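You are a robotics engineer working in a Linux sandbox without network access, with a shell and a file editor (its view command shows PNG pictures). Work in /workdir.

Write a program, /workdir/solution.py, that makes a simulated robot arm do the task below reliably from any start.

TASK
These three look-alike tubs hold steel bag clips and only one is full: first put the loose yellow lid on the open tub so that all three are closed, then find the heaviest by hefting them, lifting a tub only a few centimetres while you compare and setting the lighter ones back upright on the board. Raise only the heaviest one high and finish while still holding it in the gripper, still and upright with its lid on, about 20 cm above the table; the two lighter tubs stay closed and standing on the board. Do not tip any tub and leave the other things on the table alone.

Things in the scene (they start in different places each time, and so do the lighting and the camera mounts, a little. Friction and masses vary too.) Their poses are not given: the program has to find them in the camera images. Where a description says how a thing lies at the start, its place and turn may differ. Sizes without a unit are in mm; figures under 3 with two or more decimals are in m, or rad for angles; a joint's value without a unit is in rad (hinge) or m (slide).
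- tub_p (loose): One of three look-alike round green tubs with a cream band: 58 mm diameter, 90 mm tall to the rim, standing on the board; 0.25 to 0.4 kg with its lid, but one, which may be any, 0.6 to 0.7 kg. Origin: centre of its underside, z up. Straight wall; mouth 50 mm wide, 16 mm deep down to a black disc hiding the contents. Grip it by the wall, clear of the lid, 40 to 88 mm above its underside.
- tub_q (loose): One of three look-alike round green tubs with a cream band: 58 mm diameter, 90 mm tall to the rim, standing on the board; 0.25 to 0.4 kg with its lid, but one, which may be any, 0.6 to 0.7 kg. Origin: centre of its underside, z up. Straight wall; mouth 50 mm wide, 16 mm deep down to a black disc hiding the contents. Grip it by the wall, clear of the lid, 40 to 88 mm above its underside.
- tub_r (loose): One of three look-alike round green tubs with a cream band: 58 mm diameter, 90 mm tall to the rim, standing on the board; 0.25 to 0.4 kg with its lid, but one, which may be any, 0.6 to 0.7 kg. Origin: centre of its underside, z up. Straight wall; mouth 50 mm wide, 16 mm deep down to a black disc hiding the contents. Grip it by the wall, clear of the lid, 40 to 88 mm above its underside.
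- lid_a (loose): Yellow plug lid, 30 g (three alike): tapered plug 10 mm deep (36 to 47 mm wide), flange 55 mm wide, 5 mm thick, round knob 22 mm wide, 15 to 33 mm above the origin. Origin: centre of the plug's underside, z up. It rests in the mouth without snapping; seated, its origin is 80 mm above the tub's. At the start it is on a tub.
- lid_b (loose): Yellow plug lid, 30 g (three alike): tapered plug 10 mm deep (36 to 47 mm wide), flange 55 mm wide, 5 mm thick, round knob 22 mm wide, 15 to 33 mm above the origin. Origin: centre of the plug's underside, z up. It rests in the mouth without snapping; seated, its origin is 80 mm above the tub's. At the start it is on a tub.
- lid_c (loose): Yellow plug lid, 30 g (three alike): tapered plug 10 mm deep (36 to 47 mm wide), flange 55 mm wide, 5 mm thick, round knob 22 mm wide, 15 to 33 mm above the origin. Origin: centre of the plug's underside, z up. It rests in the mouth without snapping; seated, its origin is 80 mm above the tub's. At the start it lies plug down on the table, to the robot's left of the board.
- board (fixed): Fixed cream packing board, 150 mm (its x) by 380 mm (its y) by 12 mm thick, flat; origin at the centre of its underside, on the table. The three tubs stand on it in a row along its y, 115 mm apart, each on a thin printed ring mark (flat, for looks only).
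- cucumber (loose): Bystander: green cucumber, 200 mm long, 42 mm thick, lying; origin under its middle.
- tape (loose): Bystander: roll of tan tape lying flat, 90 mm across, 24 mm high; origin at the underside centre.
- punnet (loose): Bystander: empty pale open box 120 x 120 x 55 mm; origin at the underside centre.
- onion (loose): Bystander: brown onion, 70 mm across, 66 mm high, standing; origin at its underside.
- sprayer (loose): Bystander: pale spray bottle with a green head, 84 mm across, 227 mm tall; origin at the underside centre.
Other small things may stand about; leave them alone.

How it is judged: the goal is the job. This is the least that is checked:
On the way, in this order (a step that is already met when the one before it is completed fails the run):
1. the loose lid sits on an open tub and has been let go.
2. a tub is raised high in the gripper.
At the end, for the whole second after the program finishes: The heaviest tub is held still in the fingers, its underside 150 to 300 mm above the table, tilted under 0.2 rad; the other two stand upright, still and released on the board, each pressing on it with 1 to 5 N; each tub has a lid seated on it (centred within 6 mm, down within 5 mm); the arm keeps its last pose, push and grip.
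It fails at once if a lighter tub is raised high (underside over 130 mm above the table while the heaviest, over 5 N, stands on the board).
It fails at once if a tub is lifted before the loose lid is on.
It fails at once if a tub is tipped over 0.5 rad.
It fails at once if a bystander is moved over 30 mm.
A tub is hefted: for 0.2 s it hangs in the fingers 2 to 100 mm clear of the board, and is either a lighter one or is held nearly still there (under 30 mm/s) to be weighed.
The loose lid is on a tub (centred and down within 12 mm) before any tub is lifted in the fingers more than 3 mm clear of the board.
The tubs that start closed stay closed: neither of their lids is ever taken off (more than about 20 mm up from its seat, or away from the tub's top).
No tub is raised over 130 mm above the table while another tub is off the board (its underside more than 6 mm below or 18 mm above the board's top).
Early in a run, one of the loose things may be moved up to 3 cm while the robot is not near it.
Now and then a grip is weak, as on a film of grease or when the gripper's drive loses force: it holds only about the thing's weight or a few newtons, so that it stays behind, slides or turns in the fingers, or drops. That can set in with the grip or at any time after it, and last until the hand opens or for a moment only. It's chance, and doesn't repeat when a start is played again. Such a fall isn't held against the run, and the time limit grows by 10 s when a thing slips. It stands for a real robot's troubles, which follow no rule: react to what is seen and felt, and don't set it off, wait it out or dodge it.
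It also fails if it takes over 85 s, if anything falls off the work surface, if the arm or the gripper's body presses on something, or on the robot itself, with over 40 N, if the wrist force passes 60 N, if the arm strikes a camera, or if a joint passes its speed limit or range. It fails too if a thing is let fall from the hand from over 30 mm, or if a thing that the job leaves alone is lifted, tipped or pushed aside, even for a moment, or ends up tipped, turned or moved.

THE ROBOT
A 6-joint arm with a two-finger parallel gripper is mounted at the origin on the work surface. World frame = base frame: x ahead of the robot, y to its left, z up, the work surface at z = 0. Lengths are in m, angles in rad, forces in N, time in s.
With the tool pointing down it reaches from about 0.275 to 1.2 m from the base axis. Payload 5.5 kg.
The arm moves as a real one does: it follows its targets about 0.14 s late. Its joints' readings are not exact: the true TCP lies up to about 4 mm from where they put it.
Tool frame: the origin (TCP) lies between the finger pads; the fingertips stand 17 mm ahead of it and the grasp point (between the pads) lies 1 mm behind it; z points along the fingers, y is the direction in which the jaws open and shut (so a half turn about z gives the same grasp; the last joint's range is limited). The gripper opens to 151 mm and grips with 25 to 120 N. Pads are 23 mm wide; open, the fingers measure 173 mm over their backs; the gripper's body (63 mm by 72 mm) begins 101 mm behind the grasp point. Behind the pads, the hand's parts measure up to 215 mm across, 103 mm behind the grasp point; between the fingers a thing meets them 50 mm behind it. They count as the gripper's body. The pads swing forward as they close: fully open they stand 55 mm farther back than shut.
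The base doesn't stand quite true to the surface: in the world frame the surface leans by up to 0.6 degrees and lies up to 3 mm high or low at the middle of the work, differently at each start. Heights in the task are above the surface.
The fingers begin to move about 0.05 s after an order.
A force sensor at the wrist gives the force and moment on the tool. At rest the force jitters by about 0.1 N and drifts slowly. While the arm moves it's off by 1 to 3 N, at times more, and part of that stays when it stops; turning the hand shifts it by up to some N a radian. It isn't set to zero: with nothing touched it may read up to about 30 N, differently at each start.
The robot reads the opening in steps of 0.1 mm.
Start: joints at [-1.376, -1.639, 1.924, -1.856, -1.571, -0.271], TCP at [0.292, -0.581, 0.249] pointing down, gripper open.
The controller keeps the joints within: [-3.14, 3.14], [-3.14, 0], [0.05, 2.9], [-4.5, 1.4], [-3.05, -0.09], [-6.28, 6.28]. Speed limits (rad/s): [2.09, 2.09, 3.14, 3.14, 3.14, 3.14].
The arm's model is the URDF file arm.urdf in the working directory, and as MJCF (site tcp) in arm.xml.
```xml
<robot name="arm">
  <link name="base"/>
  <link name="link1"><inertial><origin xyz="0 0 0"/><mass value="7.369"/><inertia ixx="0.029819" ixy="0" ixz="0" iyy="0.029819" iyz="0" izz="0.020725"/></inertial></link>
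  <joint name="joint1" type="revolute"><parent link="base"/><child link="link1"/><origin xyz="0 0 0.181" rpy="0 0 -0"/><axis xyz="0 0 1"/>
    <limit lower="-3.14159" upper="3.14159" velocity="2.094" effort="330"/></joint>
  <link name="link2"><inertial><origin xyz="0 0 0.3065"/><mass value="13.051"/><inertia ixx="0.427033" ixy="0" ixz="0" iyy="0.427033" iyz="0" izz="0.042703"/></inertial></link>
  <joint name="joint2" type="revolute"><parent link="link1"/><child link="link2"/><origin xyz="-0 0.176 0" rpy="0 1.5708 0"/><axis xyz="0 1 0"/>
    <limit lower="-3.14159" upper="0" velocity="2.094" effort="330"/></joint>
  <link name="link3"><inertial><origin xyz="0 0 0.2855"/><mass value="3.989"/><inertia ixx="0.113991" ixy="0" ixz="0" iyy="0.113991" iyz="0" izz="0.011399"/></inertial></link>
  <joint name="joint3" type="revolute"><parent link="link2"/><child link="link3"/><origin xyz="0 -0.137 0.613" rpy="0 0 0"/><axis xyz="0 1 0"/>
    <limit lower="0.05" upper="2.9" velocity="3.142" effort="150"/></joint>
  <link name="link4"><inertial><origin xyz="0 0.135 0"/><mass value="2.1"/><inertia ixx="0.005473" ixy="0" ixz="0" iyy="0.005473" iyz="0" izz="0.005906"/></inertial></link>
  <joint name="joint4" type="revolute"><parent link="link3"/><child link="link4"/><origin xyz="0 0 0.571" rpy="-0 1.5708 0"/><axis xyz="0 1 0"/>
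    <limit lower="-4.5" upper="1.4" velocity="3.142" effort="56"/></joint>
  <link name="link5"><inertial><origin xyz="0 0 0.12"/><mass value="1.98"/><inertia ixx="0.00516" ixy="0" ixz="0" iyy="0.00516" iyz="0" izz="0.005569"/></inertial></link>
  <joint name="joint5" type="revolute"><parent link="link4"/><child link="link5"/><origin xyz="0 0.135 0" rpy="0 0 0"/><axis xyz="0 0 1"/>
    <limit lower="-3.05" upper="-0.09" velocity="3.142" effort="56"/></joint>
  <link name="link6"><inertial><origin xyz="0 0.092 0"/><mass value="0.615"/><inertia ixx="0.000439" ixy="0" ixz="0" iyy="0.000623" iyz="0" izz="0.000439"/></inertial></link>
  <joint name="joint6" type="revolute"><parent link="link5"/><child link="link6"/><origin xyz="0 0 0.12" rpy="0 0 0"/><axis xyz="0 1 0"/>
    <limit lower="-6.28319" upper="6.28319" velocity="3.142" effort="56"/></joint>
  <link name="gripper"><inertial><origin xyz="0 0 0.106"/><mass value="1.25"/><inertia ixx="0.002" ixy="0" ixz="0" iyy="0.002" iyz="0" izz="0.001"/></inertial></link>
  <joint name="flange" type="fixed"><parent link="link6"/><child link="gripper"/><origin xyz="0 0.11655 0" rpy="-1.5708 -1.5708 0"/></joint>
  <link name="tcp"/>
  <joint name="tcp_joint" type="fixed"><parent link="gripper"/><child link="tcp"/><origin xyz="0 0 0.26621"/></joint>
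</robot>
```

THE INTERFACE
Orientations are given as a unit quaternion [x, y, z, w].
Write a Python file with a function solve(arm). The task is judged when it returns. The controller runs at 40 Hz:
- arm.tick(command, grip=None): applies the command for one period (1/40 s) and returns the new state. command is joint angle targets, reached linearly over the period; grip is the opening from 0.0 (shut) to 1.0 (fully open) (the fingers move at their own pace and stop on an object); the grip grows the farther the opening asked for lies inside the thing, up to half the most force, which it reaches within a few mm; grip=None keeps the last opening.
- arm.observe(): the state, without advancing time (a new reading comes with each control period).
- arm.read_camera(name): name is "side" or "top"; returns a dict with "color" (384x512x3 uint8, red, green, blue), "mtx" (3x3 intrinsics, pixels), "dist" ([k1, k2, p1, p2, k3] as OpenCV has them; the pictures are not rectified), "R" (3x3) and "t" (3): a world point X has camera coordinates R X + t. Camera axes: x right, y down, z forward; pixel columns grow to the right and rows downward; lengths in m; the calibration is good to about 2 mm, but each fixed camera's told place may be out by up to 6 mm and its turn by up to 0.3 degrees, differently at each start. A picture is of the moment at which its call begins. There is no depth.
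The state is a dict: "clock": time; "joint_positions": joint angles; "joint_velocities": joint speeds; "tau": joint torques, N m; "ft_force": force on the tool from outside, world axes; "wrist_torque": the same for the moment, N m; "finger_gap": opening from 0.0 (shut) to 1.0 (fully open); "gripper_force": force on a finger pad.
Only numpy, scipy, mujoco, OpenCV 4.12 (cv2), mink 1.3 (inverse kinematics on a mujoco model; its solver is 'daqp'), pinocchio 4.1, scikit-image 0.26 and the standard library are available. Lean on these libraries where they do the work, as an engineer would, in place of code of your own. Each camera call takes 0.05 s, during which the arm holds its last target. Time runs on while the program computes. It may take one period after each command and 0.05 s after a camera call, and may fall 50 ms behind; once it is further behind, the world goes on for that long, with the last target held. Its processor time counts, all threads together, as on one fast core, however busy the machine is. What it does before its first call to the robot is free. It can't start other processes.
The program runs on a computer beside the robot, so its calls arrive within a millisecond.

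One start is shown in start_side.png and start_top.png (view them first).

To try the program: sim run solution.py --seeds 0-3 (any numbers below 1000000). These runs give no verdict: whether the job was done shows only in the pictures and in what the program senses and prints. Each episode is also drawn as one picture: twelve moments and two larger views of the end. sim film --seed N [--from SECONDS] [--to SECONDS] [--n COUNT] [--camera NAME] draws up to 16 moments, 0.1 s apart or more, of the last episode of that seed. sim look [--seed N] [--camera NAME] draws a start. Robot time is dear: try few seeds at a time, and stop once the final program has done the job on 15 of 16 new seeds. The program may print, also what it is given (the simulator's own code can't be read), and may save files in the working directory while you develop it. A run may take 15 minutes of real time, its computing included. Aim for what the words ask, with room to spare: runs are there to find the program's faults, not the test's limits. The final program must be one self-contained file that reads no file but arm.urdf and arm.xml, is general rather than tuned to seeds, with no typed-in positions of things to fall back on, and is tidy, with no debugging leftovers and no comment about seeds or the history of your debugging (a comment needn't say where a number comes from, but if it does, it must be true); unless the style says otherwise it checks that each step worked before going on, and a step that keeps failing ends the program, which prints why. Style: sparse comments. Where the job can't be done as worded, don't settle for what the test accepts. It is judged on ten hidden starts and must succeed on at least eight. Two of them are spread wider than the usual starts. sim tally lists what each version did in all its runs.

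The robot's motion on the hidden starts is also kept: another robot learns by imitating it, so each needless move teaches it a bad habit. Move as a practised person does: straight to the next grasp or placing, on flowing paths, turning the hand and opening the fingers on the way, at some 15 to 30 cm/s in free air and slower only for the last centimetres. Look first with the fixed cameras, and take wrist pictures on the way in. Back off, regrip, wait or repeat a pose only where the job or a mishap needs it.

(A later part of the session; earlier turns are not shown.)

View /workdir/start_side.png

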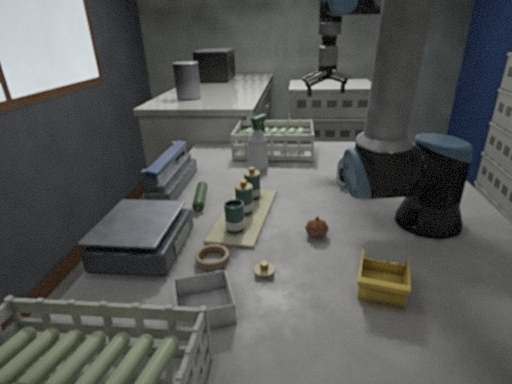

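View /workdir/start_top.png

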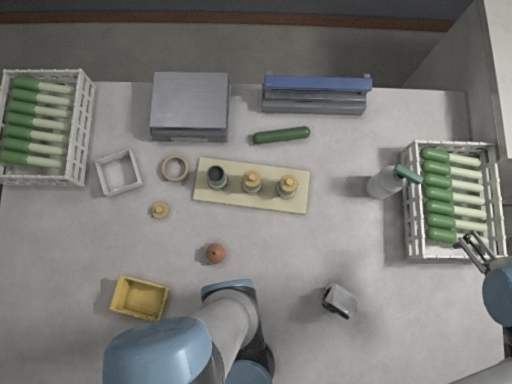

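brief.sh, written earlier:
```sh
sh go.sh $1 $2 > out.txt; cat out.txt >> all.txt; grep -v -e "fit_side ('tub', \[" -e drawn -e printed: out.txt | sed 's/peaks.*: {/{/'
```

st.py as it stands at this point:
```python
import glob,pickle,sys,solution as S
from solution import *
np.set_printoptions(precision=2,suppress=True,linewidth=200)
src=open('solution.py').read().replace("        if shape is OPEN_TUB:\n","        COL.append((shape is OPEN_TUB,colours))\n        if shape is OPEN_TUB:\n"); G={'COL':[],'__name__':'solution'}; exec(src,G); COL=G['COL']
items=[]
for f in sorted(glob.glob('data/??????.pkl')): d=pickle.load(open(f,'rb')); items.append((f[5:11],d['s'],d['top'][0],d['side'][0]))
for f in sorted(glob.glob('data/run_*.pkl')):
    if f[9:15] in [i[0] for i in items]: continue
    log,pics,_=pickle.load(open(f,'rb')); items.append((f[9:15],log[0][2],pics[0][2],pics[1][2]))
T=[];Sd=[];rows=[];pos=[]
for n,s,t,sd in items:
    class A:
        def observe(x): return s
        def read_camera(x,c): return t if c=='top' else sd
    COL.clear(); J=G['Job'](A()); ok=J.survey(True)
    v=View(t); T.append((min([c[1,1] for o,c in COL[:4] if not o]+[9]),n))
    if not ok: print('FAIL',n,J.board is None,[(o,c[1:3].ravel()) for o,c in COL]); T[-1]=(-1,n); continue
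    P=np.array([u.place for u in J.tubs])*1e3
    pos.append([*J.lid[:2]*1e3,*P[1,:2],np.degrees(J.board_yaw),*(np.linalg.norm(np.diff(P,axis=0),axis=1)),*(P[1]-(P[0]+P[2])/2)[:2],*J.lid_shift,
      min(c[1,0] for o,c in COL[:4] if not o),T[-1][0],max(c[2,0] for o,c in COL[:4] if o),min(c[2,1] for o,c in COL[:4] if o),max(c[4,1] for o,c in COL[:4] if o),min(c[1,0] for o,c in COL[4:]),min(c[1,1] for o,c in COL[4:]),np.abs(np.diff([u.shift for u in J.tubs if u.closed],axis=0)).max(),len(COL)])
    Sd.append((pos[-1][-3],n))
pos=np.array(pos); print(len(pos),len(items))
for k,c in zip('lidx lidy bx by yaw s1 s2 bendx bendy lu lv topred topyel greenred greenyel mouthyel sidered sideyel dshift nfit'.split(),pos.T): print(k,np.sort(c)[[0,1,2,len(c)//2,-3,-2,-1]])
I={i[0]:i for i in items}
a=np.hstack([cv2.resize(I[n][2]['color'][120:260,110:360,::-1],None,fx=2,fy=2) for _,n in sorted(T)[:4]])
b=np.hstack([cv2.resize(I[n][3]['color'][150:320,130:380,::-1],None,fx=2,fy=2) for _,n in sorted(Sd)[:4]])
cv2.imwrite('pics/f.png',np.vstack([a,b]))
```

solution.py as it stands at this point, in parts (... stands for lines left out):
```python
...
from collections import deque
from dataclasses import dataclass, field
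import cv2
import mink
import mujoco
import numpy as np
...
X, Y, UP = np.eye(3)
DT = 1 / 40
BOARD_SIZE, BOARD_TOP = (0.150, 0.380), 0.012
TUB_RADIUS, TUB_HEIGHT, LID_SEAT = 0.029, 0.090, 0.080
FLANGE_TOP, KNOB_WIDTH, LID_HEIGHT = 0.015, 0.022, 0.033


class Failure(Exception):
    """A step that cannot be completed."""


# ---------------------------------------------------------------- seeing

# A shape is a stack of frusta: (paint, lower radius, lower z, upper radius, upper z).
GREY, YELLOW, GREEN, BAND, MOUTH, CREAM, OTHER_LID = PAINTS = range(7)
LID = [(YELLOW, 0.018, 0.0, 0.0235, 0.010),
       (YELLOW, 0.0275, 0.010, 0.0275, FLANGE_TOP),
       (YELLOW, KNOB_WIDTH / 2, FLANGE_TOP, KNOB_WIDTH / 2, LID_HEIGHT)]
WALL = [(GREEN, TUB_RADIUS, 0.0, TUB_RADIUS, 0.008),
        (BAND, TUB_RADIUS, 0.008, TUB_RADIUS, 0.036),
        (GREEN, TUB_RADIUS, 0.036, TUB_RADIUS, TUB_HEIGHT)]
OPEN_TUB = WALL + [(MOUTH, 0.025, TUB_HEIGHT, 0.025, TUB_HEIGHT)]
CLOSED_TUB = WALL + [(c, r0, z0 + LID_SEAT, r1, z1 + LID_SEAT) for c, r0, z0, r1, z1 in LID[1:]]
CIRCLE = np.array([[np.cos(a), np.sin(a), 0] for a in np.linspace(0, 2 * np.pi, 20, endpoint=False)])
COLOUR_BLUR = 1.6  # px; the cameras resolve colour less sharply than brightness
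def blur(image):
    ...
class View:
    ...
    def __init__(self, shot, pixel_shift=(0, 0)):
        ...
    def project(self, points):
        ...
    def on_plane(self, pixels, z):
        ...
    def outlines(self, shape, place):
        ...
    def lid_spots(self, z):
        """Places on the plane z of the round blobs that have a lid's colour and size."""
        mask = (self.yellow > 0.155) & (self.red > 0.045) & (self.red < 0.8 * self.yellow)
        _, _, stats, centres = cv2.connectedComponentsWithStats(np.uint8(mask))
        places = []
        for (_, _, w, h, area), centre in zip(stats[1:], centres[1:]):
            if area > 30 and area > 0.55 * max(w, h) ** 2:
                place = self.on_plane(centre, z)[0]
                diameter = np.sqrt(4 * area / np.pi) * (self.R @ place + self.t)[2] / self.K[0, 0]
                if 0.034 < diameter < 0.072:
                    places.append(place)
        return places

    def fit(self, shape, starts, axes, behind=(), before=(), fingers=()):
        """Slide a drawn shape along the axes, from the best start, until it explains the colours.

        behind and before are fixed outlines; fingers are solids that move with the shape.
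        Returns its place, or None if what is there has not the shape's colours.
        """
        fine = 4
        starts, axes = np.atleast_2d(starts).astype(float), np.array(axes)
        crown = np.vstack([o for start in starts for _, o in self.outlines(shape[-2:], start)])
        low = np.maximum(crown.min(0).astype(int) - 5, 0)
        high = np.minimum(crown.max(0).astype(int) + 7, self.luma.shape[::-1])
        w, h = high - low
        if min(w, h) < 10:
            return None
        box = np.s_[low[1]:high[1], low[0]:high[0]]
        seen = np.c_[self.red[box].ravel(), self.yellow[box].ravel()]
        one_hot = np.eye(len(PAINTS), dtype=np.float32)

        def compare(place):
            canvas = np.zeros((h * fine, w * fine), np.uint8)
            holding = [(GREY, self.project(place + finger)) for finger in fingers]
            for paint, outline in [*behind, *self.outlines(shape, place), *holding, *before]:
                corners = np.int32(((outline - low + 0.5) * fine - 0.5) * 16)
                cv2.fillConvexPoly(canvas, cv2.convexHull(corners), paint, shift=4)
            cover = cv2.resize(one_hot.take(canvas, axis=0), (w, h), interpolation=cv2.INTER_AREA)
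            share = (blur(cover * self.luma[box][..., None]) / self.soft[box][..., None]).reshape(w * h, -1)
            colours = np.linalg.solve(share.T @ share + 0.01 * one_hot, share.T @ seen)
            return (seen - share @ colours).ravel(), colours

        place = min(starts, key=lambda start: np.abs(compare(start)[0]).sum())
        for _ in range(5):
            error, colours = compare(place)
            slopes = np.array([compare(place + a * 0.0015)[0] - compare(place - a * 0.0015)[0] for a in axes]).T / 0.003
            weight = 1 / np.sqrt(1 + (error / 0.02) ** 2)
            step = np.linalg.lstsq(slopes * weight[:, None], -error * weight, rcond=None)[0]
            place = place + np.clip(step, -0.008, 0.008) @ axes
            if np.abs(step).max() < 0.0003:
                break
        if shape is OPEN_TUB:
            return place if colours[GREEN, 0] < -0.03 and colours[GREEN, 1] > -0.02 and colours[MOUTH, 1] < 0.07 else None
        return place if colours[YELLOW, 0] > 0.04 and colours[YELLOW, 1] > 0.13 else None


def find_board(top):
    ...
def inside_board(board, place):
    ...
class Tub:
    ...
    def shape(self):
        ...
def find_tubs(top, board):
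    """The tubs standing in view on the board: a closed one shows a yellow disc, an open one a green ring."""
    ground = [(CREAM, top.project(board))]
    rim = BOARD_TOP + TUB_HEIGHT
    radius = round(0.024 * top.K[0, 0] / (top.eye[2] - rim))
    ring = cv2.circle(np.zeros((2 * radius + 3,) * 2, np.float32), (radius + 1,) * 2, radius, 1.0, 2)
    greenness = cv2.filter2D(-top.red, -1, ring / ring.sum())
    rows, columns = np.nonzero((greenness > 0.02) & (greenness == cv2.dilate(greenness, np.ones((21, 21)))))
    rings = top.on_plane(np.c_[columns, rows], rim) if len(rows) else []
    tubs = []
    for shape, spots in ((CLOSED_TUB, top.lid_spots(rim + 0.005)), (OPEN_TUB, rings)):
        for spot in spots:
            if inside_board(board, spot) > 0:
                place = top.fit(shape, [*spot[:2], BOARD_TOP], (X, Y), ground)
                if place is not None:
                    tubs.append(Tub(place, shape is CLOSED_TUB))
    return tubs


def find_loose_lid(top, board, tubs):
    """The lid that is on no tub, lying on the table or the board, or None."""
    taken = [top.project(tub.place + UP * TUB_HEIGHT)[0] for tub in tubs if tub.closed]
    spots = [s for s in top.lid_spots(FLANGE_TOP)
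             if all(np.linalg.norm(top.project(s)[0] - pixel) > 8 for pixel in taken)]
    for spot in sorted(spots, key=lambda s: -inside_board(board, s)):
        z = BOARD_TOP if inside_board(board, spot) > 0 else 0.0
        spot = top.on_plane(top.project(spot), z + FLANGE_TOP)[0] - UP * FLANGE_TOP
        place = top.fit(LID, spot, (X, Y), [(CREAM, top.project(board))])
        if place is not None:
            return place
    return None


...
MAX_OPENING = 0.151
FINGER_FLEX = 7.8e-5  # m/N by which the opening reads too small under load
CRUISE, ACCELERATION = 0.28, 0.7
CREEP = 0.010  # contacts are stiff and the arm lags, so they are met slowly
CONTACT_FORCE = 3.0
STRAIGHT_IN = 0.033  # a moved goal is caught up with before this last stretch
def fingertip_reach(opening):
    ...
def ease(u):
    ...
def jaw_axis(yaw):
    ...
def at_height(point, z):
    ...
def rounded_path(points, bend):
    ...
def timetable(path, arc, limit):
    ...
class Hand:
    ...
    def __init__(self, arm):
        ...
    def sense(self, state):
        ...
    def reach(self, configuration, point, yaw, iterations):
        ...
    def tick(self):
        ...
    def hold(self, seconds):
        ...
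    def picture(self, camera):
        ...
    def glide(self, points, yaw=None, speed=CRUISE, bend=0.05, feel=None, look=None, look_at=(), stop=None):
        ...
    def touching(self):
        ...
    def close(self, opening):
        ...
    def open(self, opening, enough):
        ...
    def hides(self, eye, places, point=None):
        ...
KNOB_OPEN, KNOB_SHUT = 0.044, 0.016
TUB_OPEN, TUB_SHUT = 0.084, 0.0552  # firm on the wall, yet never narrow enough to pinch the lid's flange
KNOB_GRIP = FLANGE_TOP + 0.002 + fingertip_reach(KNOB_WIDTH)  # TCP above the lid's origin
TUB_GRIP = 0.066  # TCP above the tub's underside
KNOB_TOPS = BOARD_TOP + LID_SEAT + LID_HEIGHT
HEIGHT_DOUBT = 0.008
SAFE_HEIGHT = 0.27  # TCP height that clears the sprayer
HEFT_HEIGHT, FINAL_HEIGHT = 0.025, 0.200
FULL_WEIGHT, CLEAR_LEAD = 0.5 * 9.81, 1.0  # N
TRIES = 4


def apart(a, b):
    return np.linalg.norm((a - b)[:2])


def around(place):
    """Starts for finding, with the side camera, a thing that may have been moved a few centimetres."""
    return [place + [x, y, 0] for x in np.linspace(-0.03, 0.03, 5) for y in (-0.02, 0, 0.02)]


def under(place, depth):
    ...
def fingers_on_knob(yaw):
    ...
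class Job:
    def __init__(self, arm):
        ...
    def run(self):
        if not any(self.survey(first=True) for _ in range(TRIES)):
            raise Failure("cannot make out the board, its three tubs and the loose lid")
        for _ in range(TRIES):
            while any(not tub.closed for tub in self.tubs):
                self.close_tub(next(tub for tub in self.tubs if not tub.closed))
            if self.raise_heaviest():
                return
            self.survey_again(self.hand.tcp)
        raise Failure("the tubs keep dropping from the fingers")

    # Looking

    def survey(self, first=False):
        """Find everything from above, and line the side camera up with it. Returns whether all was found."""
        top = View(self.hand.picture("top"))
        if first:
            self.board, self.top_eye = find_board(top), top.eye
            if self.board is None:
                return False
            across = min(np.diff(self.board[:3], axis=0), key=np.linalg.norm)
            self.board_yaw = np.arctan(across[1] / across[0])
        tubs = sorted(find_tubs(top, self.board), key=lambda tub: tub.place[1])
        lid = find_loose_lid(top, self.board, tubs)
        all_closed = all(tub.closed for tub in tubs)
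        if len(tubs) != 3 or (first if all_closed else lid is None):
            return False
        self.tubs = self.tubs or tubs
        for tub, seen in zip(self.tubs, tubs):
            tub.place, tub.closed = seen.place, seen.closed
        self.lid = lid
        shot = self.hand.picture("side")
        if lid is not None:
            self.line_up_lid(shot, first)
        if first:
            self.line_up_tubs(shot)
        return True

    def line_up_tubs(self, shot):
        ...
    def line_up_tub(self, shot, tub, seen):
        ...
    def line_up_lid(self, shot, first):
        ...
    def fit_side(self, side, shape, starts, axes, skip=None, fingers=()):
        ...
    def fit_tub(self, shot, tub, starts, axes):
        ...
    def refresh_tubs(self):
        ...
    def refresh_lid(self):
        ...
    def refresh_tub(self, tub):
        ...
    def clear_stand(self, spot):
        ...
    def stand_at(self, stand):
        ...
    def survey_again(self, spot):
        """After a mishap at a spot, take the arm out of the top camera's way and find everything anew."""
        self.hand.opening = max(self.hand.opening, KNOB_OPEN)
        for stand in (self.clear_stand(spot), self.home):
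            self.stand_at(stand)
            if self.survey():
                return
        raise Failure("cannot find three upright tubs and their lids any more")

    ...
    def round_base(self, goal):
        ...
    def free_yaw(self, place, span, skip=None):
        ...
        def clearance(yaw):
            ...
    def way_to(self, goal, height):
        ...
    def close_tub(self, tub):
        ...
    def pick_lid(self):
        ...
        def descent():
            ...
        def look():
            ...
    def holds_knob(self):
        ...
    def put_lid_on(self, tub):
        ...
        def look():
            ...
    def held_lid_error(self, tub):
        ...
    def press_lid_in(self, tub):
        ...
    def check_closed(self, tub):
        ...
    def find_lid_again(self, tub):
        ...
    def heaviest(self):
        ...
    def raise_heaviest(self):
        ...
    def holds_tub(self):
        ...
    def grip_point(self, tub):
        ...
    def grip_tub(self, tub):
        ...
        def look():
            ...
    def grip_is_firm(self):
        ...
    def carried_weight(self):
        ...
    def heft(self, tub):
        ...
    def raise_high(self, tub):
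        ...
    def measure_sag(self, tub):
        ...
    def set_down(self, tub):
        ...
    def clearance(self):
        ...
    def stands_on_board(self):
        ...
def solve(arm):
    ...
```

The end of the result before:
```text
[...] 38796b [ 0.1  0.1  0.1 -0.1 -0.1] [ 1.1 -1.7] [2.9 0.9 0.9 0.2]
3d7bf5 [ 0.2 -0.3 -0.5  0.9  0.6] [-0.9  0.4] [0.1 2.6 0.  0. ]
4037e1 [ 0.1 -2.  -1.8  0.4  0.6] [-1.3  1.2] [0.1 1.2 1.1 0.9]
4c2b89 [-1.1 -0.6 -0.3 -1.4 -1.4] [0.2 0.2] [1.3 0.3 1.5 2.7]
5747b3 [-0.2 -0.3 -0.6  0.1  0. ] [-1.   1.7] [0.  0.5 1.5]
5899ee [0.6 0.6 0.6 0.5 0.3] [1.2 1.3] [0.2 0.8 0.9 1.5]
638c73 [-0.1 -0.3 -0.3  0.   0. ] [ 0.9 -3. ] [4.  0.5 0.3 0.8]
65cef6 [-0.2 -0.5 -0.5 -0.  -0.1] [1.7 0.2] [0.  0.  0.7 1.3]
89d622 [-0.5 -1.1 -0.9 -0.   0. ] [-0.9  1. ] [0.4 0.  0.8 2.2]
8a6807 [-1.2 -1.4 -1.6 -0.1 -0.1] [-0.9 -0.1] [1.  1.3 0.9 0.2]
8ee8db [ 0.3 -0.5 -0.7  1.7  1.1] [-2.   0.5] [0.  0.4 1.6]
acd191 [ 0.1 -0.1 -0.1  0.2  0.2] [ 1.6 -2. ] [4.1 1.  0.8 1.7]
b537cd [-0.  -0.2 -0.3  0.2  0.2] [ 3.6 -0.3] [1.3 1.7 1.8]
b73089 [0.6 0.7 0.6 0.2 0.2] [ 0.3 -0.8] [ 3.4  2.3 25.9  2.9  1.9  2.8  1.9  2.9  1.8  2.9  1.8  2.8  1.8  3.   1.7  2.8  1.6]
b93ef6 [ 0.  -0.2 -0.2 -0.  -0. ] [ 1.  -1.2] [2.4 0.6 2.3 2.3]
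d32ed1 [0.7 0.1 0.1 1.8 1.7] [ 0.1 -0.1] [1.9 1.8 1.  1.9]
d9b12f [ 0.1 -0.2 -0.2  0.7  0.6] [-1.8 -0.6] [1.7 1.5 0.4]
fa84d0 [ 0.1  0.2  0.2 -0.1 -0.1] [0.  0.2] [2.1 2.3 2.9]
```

```bash
cd /workdir; python - <<'E'
s=open('solution.py').read()
def rep(a,b):
    global s
    assert s.count(a)==1,(a,s.count(a)); s=s.replace(a,b)
def between(a,b,new):
    global s
    i=s.index(a); j=s.index(b,i); s=s[:i]+new+s[j:]
rep("        if shape is OPEN_TUB:\n","        if len(starts) > 1:\n            return self.fit(shape, place, axes, behind, before, fingers)  # in a window free of neighbours\n        if shape is OPEN_TUB:\n")
between("        mask = (self.yellow","    def fit(",'''        lid_hue = (self.red > 0.045) & (self.red < 0.8 * self.yellow)
        places = []
        for level in (0.155, 0.135, 0.18):
            _, _, stats, centres = cv2.connectedComponentsWithStats(np.uint8(lid_hue & (self.yellow > level)))
            for (_, _, w, h, area), centre in zip(stats[1:], centres[1:]):
                if area > 30 and area > 0.55 * max(w, h) ** 2:
                    place = self.on_plane(centre, z)[0]
                    diameter = np.sqrt(4 * area / np.pi) * (self.R @ place + self.t)[2] / self.K[0, 0]
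                    if 0.034 < diameter < 0.072 and all(apart(place, other) > 0.03 for other in places):
                        places.append(place)
        return places

''')
between("def apart(a, b)","def around","")
rep("# ---------------------------------------------------------------- seeing","def apart(a, b):\n    return np.linalg.norm((a - b)[:2])\n\n\n# ---------------------------------------------------------------- seeing")
rep("if inside_board(board, spot) > 0:\n                place","if inside_board(board, spot) > 0 and all(apart(spot, tub.place) > 0.05 for tub in tubs):\n                place")
rep("def find_loose_lid(top, board, tubs):","def find_loose_lid(top, board, tubs, near):")
rep("key=lambda s: -inside_board(board, s))","key=lambda s: apart(s, near))")
rep("find_loose_lid(top, self.board, tubs)","find_loose_lid(top, self.board, tubs, self.board.mean(0) if first else self.mishap_spot)")
rep("def survey(self, first=False):","def survey(self, spot=None):")
rep('''Returns whether all was found."""
''','''Returns whether all was found.

        spot is where a thing was lost; there is none at the first survey.
        """
        first = spot is None
''')
rep("self.mishap_spot","spot"); rep("self.survey(first=True)","self.survey()"); rep("            if self.survey():\n","            if self.survey(spot):\n")
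open('solution.py','w').write(s)
E
sed -i 's/J.survey(True)/J.survey()/' rp.py st.py; python rp.py | head -30; python st.py | head -3
cat > inj.txt <<'E'

import hashlib as _hh
_tick=Hand.tick
_PLAN={'4037e1':'lid_stay','5899ee':'lid_drop_far','5747b3':'tub_drop_0.06','38796b':'rim+','d32ed1':'tub_slide','acd191':'tub_drop_0.15','d9b12f':'rim-','3d7bf5':'lid_drop_hover'}
_S={}
def _t(self):
    if 'mode' not in _S:
        _S.update(mode=_PLAN.get(_hh.md5(np.asarray(_R.pics[0][2]['t']).tobytes()).hexdigest()[:6],''),n=0); print('INJECT',_S['mode'])
    m=_S['mode']; o=self.opening; over=None; z=self.tcp[2]
    if _S['n']>=0:
        if m=='lid_stay' and o==KNOB_SHUT and (_S['n'] or self.target[2]>self.tcp[2]+.005) and self.gap<.025: over=(.024,12)
        if m=='lid_drop_far' and o==KNOB_SHUT and (_S['n'] or self.tcp[1]<.24): over=(.026,5)
        if m=='lid_drop_hover' and o==KNOB_SHUT and (_S['n'] or self.tcp[1]<0.0): over=(.026,5)
        if m.startswith('tub_drop') and o==TUB_SHUT and (_S['n'] or z>.078+float(m[9:])): over=(.061,8)
        if m=='tub_slide' and o==TUB_SHUT and (_S['n'] or z>.22): over=(.0595,3)
    if over:
        _S['n']+=1; self.opening=over[0]
        if _S['n']>=over[1]: _S['n']=-1
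    _tick(self); self.opening=o
Hand.tick=_t
_press=Job.press_lid_in
def _p(self,tub):
    if _S['mode'].startswith('rim') and _S['n']==0: _S['n']=-1; self.offset[1]+=.0095*(1 if _S['mode'][3]=='+' else -1)
    return _press(self,tub)
Job.press_lid_in=_p
E
sh brief.sh 0-7 inj.txt
```

```text
lid data/0cd4ef.pkl True 2.6
lid data/0cd4ef.pkl True 2.5
lid data/0cd4ef.pkl True 2.4
lid data/0cd4ef.pkl True 2.2
lid data/0cd4ef.pkl True 2.5
lid data/14ebd2.pkl True 2.6
lid data/14ebd2.pkl True 2.5
lid data/14ebd2.pkl True 2.7
lid data/14ebd2.pkl True 2.1
lid data/14ebd2.pkl True 2.0
lid data/14ebd2.pkl True 2.1
lid data/14ebd2.pkl True 2.4
lid data/5899ee.pkl True 2.0
lid data/5c3788.pkl True 3.0
lid data/5c3788.pkl True 3.0
lid data/5c3788.pkl True 3.0
lid data/5c3788.pkl True 2.6
lid data/5c3788.pkl True 2.6
lid data/5c3788.pkl True 2.6
lid data/5c3788.pkl True 2.5
lid data/5c3788.pkl True 2.8
lid data/905b5e.pkl True 3.0
lid data/905b5e.pkl True 3.1
lid data/905b5e.pkl True 3.1
lid data/905b5e.pkl True 2.7
lid data/905b5e.pkl True 2.6
lid data/905b5e.pkl True 2.7
lid data/905b5e.pkl True 2.5
lid data/905b5e.pkl True 3.0
lid data/ae3376.pkl True 4.1
59 59
lidx [305.29 342.61 356.98 499.89 604.22 621.45 641.61]
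lidy [135.08 136.14 161.22 280.99 385.68 386.67 402.14]
seed 0: ran (28.8 s)
  {'wrist_N': 14.5, 'joint_speed': 0.39}
    0.05    . survey (True, [('c', [534.9, -259.3]), ('o', [560.9, -146.7]), ('c', [584.7, -33.8])], [414.6, 402.1, -0.0], 'off', [-3.5, -0.6, 0.0])
    0.05 INJECT lid_stay
    3.98    . fit_side ('lid', [2.3, -17.1, 0.0])
    4.25    . fit_side ('lid', [0.2, -0.1, 0.0])
    5.70    . pick_lid (True, [-3.5, -0.6, 4.1], 22.1)
    6.25 the lid slipped out of the fingers
    6.88    . fit_side ('lid', [0.2, -0.1, 0.0])
    9.10    . pick_lid (True, [-3.5, -0.6, 4.1], 22.1)
    12.20    . fit_side ('lid', [1.2, 0.0, 0.0])
    13.70    . press_lid_in (True, 'seat err', [0.2, -0.1, -3.0], [-4.7, -0.6, 4.1])
    14.00 the lid is on
    15.93 tub 2 weighs 2.91 N
    17.12    . set_down (True, 0.7)
    19.70 the tub slipped in the fingers
    19.90    . set_down (True, 25.0)
    21.60 tub 1 weighs 3.41 N
    22.75    . set_down (True, 0.4)
    25.68 tub 3 weighs 6.38 N
    27.45 holding the heaviest tub up
    log 4037e1
seed 1: ran (28.17 s)
  {'wrist_N': 12.19, 'joint_speed': 0.3}
    0.05    . survey (True, [('c', [509.2, -85.2]), ('c', [486.6, 27.3]), ('o', [463.8, 139.8])], [591.3, 331.6, -0.0], 'off', [1.2, -0.4, 0.0])
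    0.05 INJECT lid_drop_far
    3.85    . fit_side ('lid', [24.1, -11.0, 0.0])
    4.15    . fit_side ('lid', [-0.3, 0.3, 0.0])
    6.25    . pick_lid (True, [1.2, -0.4, -2.6], 22.1)
    7.67 the lid slipped out of the fingers
    9.53    . fit_side ('lid', [3.9, -5.7, 0.0])
    9.53    . survey (True, [('c', [509.2, -85.2]), ('c', [486.5, 27.3]), ('o', [463.3, 138.9])], [486.2, 258.1, -0.0], 'off', [1.2, -0.4, -2.6])
    10.68    . fit_side ('lid', [0.2, -0.3, 0.0])
    10.90    . fit_side ('lid', [0.2, -0.3, 0.0])
    12.60    . pick_lid (True, [1.2, -0.4, -0.9], 22.1)
    14.20    . fit_side ('lid', [-5.8, 0.0, 0.0])
    15.38    . press_lid_in (True, 'seat err', [0.2, -0.0, 0.6], [7.0, -0.4, -0.9])
    15.68 the lid is on
    17.60 tub 3 weighs 3.47 N
    18.70    . set_down (True, 0.6)
    21.27 tub 2 weighs 2.93 N
    22.48    . set_down (True, 0.6)
    25.05 tub 1 weighs 6.20 N
    26.82 holding the heaviest tub up
    log 5899ee
seed 2: ran (32.25 s)
  {'wrist_N': 12.77, 'joint_speed': 0.39}
    0.05    . survey (True, [('c', [430.9, -172.4]), ('c', [447.7, -58.5]), ('o', [464.4, 55.9])], [595.2, 341.1, -0.0], 'off', [-0.7, 0.8, 0.0])
    0.05 INJECT tub_drop_0.06
    3.90    . fit_side ('lid', [14.6, 11.1, 0.0])
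    4.17    . fit_side ('lid', [-0.1, -0.2, 0.0])
    5.97    . pick_lid (True, [-0.7, 0.8, 0.6], 22.1)
    8.30    . fit_side ('lid', [2.5, 0.0, 0.0])
    9.62    . press_lid_in (True, 'seat err', [0.2, -0.1, -1.2], [-3.1, 0.8, 0.6])
    9.93 the lid is on
    11.80 tub 3 weighs 3.23 N
    12.88    . set_down (True, 0.8)
    15.30 the tub slipped in the fingers
    15.50    . set_down (True, 19.3)
    17.15 tub 2 weighs 6.63 N
    17.73 the tub slipped in the fingers
    18.32    . set_down (False, 88.3)
    20.10    . fit_side ('lid', [3.0, 17.2, 0.0])
    20.10    . survey (True, [('c', [431.0, -172.1]), ('o', [426.5, -49.8]), ('c', [465.2, 55.7])], [273.1, -122.3, -0.0], 'off', [-2.9, 0.7, -0.5])
    21.80    . fit_side ('lid', [-0.1, 1.7, 0.0])
    22.02    . fit_side ('lid', [-0.2, 1.3, 0.0])
    23.90    . pick_lid (True, [-2.9, 0.7, -0.8], 22.1)
    25.68    . fit_side ('lid', [0.4, 0.0, 0.0])
    26.90    . press_lid_in (True, 'seat err', [0.2, -0.1, -0.2], [-3.3, 0.7, -0.8])
    27.20 the lid is on
    29.12 tub 2 weighs 6.25 N
    30.90 holding the heaviest tub up
    log 5747b3
seed 3: ran (28.4 s)
  {'wrist_N': 19.58, 'joint_speed': 0.34}
    0.05    . survey (True, [('o', [458.5, -271.2]), ('c', [474.1, -156.8]), ('c', [489.4, -42.8])], [467.4, 313.4, -0.0], 'off', [-0.1, 1.3, 0.0])
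    0.05 INJECT rim+
    3.70    . fit_side ('lid', [21.2, -8.4, 0.0])
    3.98    . fit_side ('lid', [0.0, -0.1, 0.0])
    6.08    . pick_lid (True, [-0.1, 1.3, -2.5], 22.1)
    9.28    . fit_side ('lid', [-0.1, 0.0, 0.0])
    9.85 the lid landed on the rim
    10.40 the lid landed on the rim
    11.05 the lid landed on the rim
    11.05    . press_lid_in (False, 'seat err', [-0.8, -7.0, 7.7], [-0.1, 10.8, -2.5])
    14.12    . fit_side ('lid', [0.4, 0.0, 0.0])
    14.65 the lid landed on the rim
    15.22 the lid landed on the rim
    15.90 the lid landed on the rim
    15.90    . press_lid_in (False, 'seat err', [-0.8, -7.0, 7.6], [-0.5, 10.8, -2.5])
    18.98    . fit_side ('lid', [0.1, 0.0, 0.0])
    19.50 the lid landed on the rim
    20.07 the lid landed on the rim
    20.75 the lid landed on the rim
    20.75    . press_lid_in (False, 'seat err', [-0.8, -7.0, 7.7], [-0.6, 10.8, -2.5])
    23.82    . fit_side ('lid', [-0.0, 0.0, 0.0])
    24.35 the lid landed on the rim
    24.93 the lid landed on the rim
    25.60 the lid landed on the rim
    25.60    . press_lid_in (False, 'seat err', [-0.8, -7.0, 7.7], [-0.6, 10.8, -2.5])
    27.10 Stopped: the lid could not be put on the open tub
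    log 38796b
seed 4: ran (25.27 s)
  {'wrist_N': 11.24, 'joint_speed': 0.31}
    0.05    . survey (True, [('c', [608.2, -318.6]), ('c', [598.3, -203.8]), ('o', [589.8, -89.5])], [567.7, 336.3, -0.0], 'off', [1.3, 1.2, 0.0])
    0.05 INJECT tub_slide
    3.85    . fit_side ('lid', [17.8, -7.7, 0.0])
    4.15    . fit_side ('lid', [-0.0, -0.0, 0.0])
    5.92    . pick_lid (True, [1.3, 1.2, 0.7], 22.1)
    8.57    . fit_side ('lid', [-5.6, 0.0, 0.0])
    9.85    . press_lid_in (True, 'seat err', [0.2, -0.2, -0.4], [6.9, 1.2, 0.7])
    10.12 the lid is on
    12.05 tub 3 weighs 3.59 N
    13.30    . set_down (True, 0.6)
    15.88 tub 2 weighs 3.15 N
    17.10    . set_down (True, 0.7)
    19.68 tub 1 weighs 6.47 N
    20.62 the tub slipped in the fingers
    20.88    . fit_side ('tub', None)
    21.10    . set_down (False, 176.0)
    22.43    . survey (False, [('c', [608.3, -318.7]), ('c', [598.6, -203.8]), ('c', [589.7, -89.6])], [585.5, 328.6, -0.0], 'off', [7.1, 1.0, 0.3])
    23.93    . survey (False, [('c', [608.3, -318.7]), ('c', [598.6, -203.8]), ('c', [589.7, -89.6])], [585.5, 328.6, -0.0], 'off', [7.1, 1.0, 0.3])
    23.93 Stopped: cannot find three upright tubs and their lids any more
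    log d32ed1
seed 5: ran (34.85 s)
  {'wrist_N': 15.48, 'joint_speed': 0.36}
    0.05    . survey (True, [('o', [568.1, -182.6]), ('c', [579.4, -69.0]), ('c', [590.6, 45.0])], [539.8, 312.7, -0.0], 'off', [0.0, 0.0, 0.0])
    0.05 INJECT tub_drop_0.15
    3.75    . fit_side ('lid', [-25.9, 12.3, 0.0])
    4.03    . fit_side ('lid', [0.1, -0.4, 0.0])
    5.80    . pick_lid (True, [0.0, 0.0, 0.9], 22.1)
    8.78    . fit_side ('lid', [0.1, 0.0, 0.0])
    10.25    . press_lid_in (True, 'seat err', [0.4, -0.3, -2.6], [-0.1, 0.0, 0.9])
    10.55 the lid is on
    12.47 tub 1 weighs 3.31 N
    13.75    . set_down (True, 1.0)
    16.27 tub 2 weighs 2.77 N
    17.35    . set_down (True, 1.1)
    19.88 tub 3 weighs 6.12 N
    20.88 the tub slipped in the fingers
    21.25    . fit_side ('tub', None)
    21.48    . set_down (False, 166.5)
    23.02    . fit_side ('lid', [2.4, 6.5, 0.0])
    23.02    . survey (True, [('c', [562.1, -182.2]), ('c', [574.5, -68.7]), ('o', [575.0, 42.9])], [369.5, -69.5, -0.0], 'off', [0.3, -0.3, -1.6])
    24.25    . fit_side ('lid', [0.3, 0.5, 0.0])
    24.48    . fit_side ('lid', [0.1, 0.2, 0.0])
    26.27    . pick_lid (True, [0.3, -0.3, -1.1], 22.1)
    28.27    . fit_side ('lid', [-2.4, 0.0, 0.0])
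    29.50    . press_lid_in (True, 'seat err', [0.5, 0.1, -0.0], [2.7, -0.3, -1.1])
    29.80 the lid is on
    31.73 tub 3 weighs 6.33 N
    33.50 holding the heaviest tub up
    log acd191
seed 6: ran (18.3 s)
  {'wrist_N': 11.49, 'joint_speed': 0.31}
    0.05    . survey (True, [('c', [450.7, -188.0]), ('o', [466.5, -74.3]), ('c', [480.5, 40.3])], [503.8, 225.0, -0.0], 'off', [0.8, -0.1, 0.0])
    0.05 INJECT rim-
    3.40    . fit_side ('lid', [24.3, -2.8, 0.0])
    3.70    . fit_side ('lid', [0.0, 0.1, 0.0])
    5.35    . pick_lid (True, [0.8, -0.1, 1.9], 22.1)
    7.58    . fit_side ('lid', [-1.3, 0.0, 0.0])
    8.10 the lid landed on the rim
    9.28    . press_lid_in (True, 'seat err', [1.1, 6.8, 0.5], [2.1, -9.6, 1.9])
    9.57 the lid is on
    11.45 tub 2 weighs 3.07 N
    12.60    . set_down (True, 0.8)
    15.18 tub 1 weighs 6.49 N
    16.95 holding the heaviest tub up
    log d9b12f
seed 7: ran (21.05 s)
  {'wrist_N': 10.87, 'joint_speed': 0.29}
    0.05    . survey (True, [('c', [457.5, -242.7]), ('c', [470.9, -128.5]), ('o', [484.6, -14.5])], [621.4, 321.1, -0.0], 'off', [2.7, -0.7, 0.0])
    0.05 INJECT lid_drop_hover
    3.85    . fit_side ('lid', [-14.5, -5.8, 0.0])
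    4.15    . fit_side ('lid', [-0.1, -0.1, 0.0])
    5.70    . pick_lid (True, [2.7, -0.7, 3.1], 22.1)
    8.00 the lid slipped out of the fingers
    8.45 the lid is on
    10.65 tub 3 weighs 6.30 N
    11.70    . set_down (True, 0.9)
    14.28 tub 2 weighs 2.90 N
    15.35    . set_down (True, 0.9)
    17.93 tub 3 weighs 6.16 N
    19.70 holding the heaviest tub up
    log 3d7bf5
8 run
```

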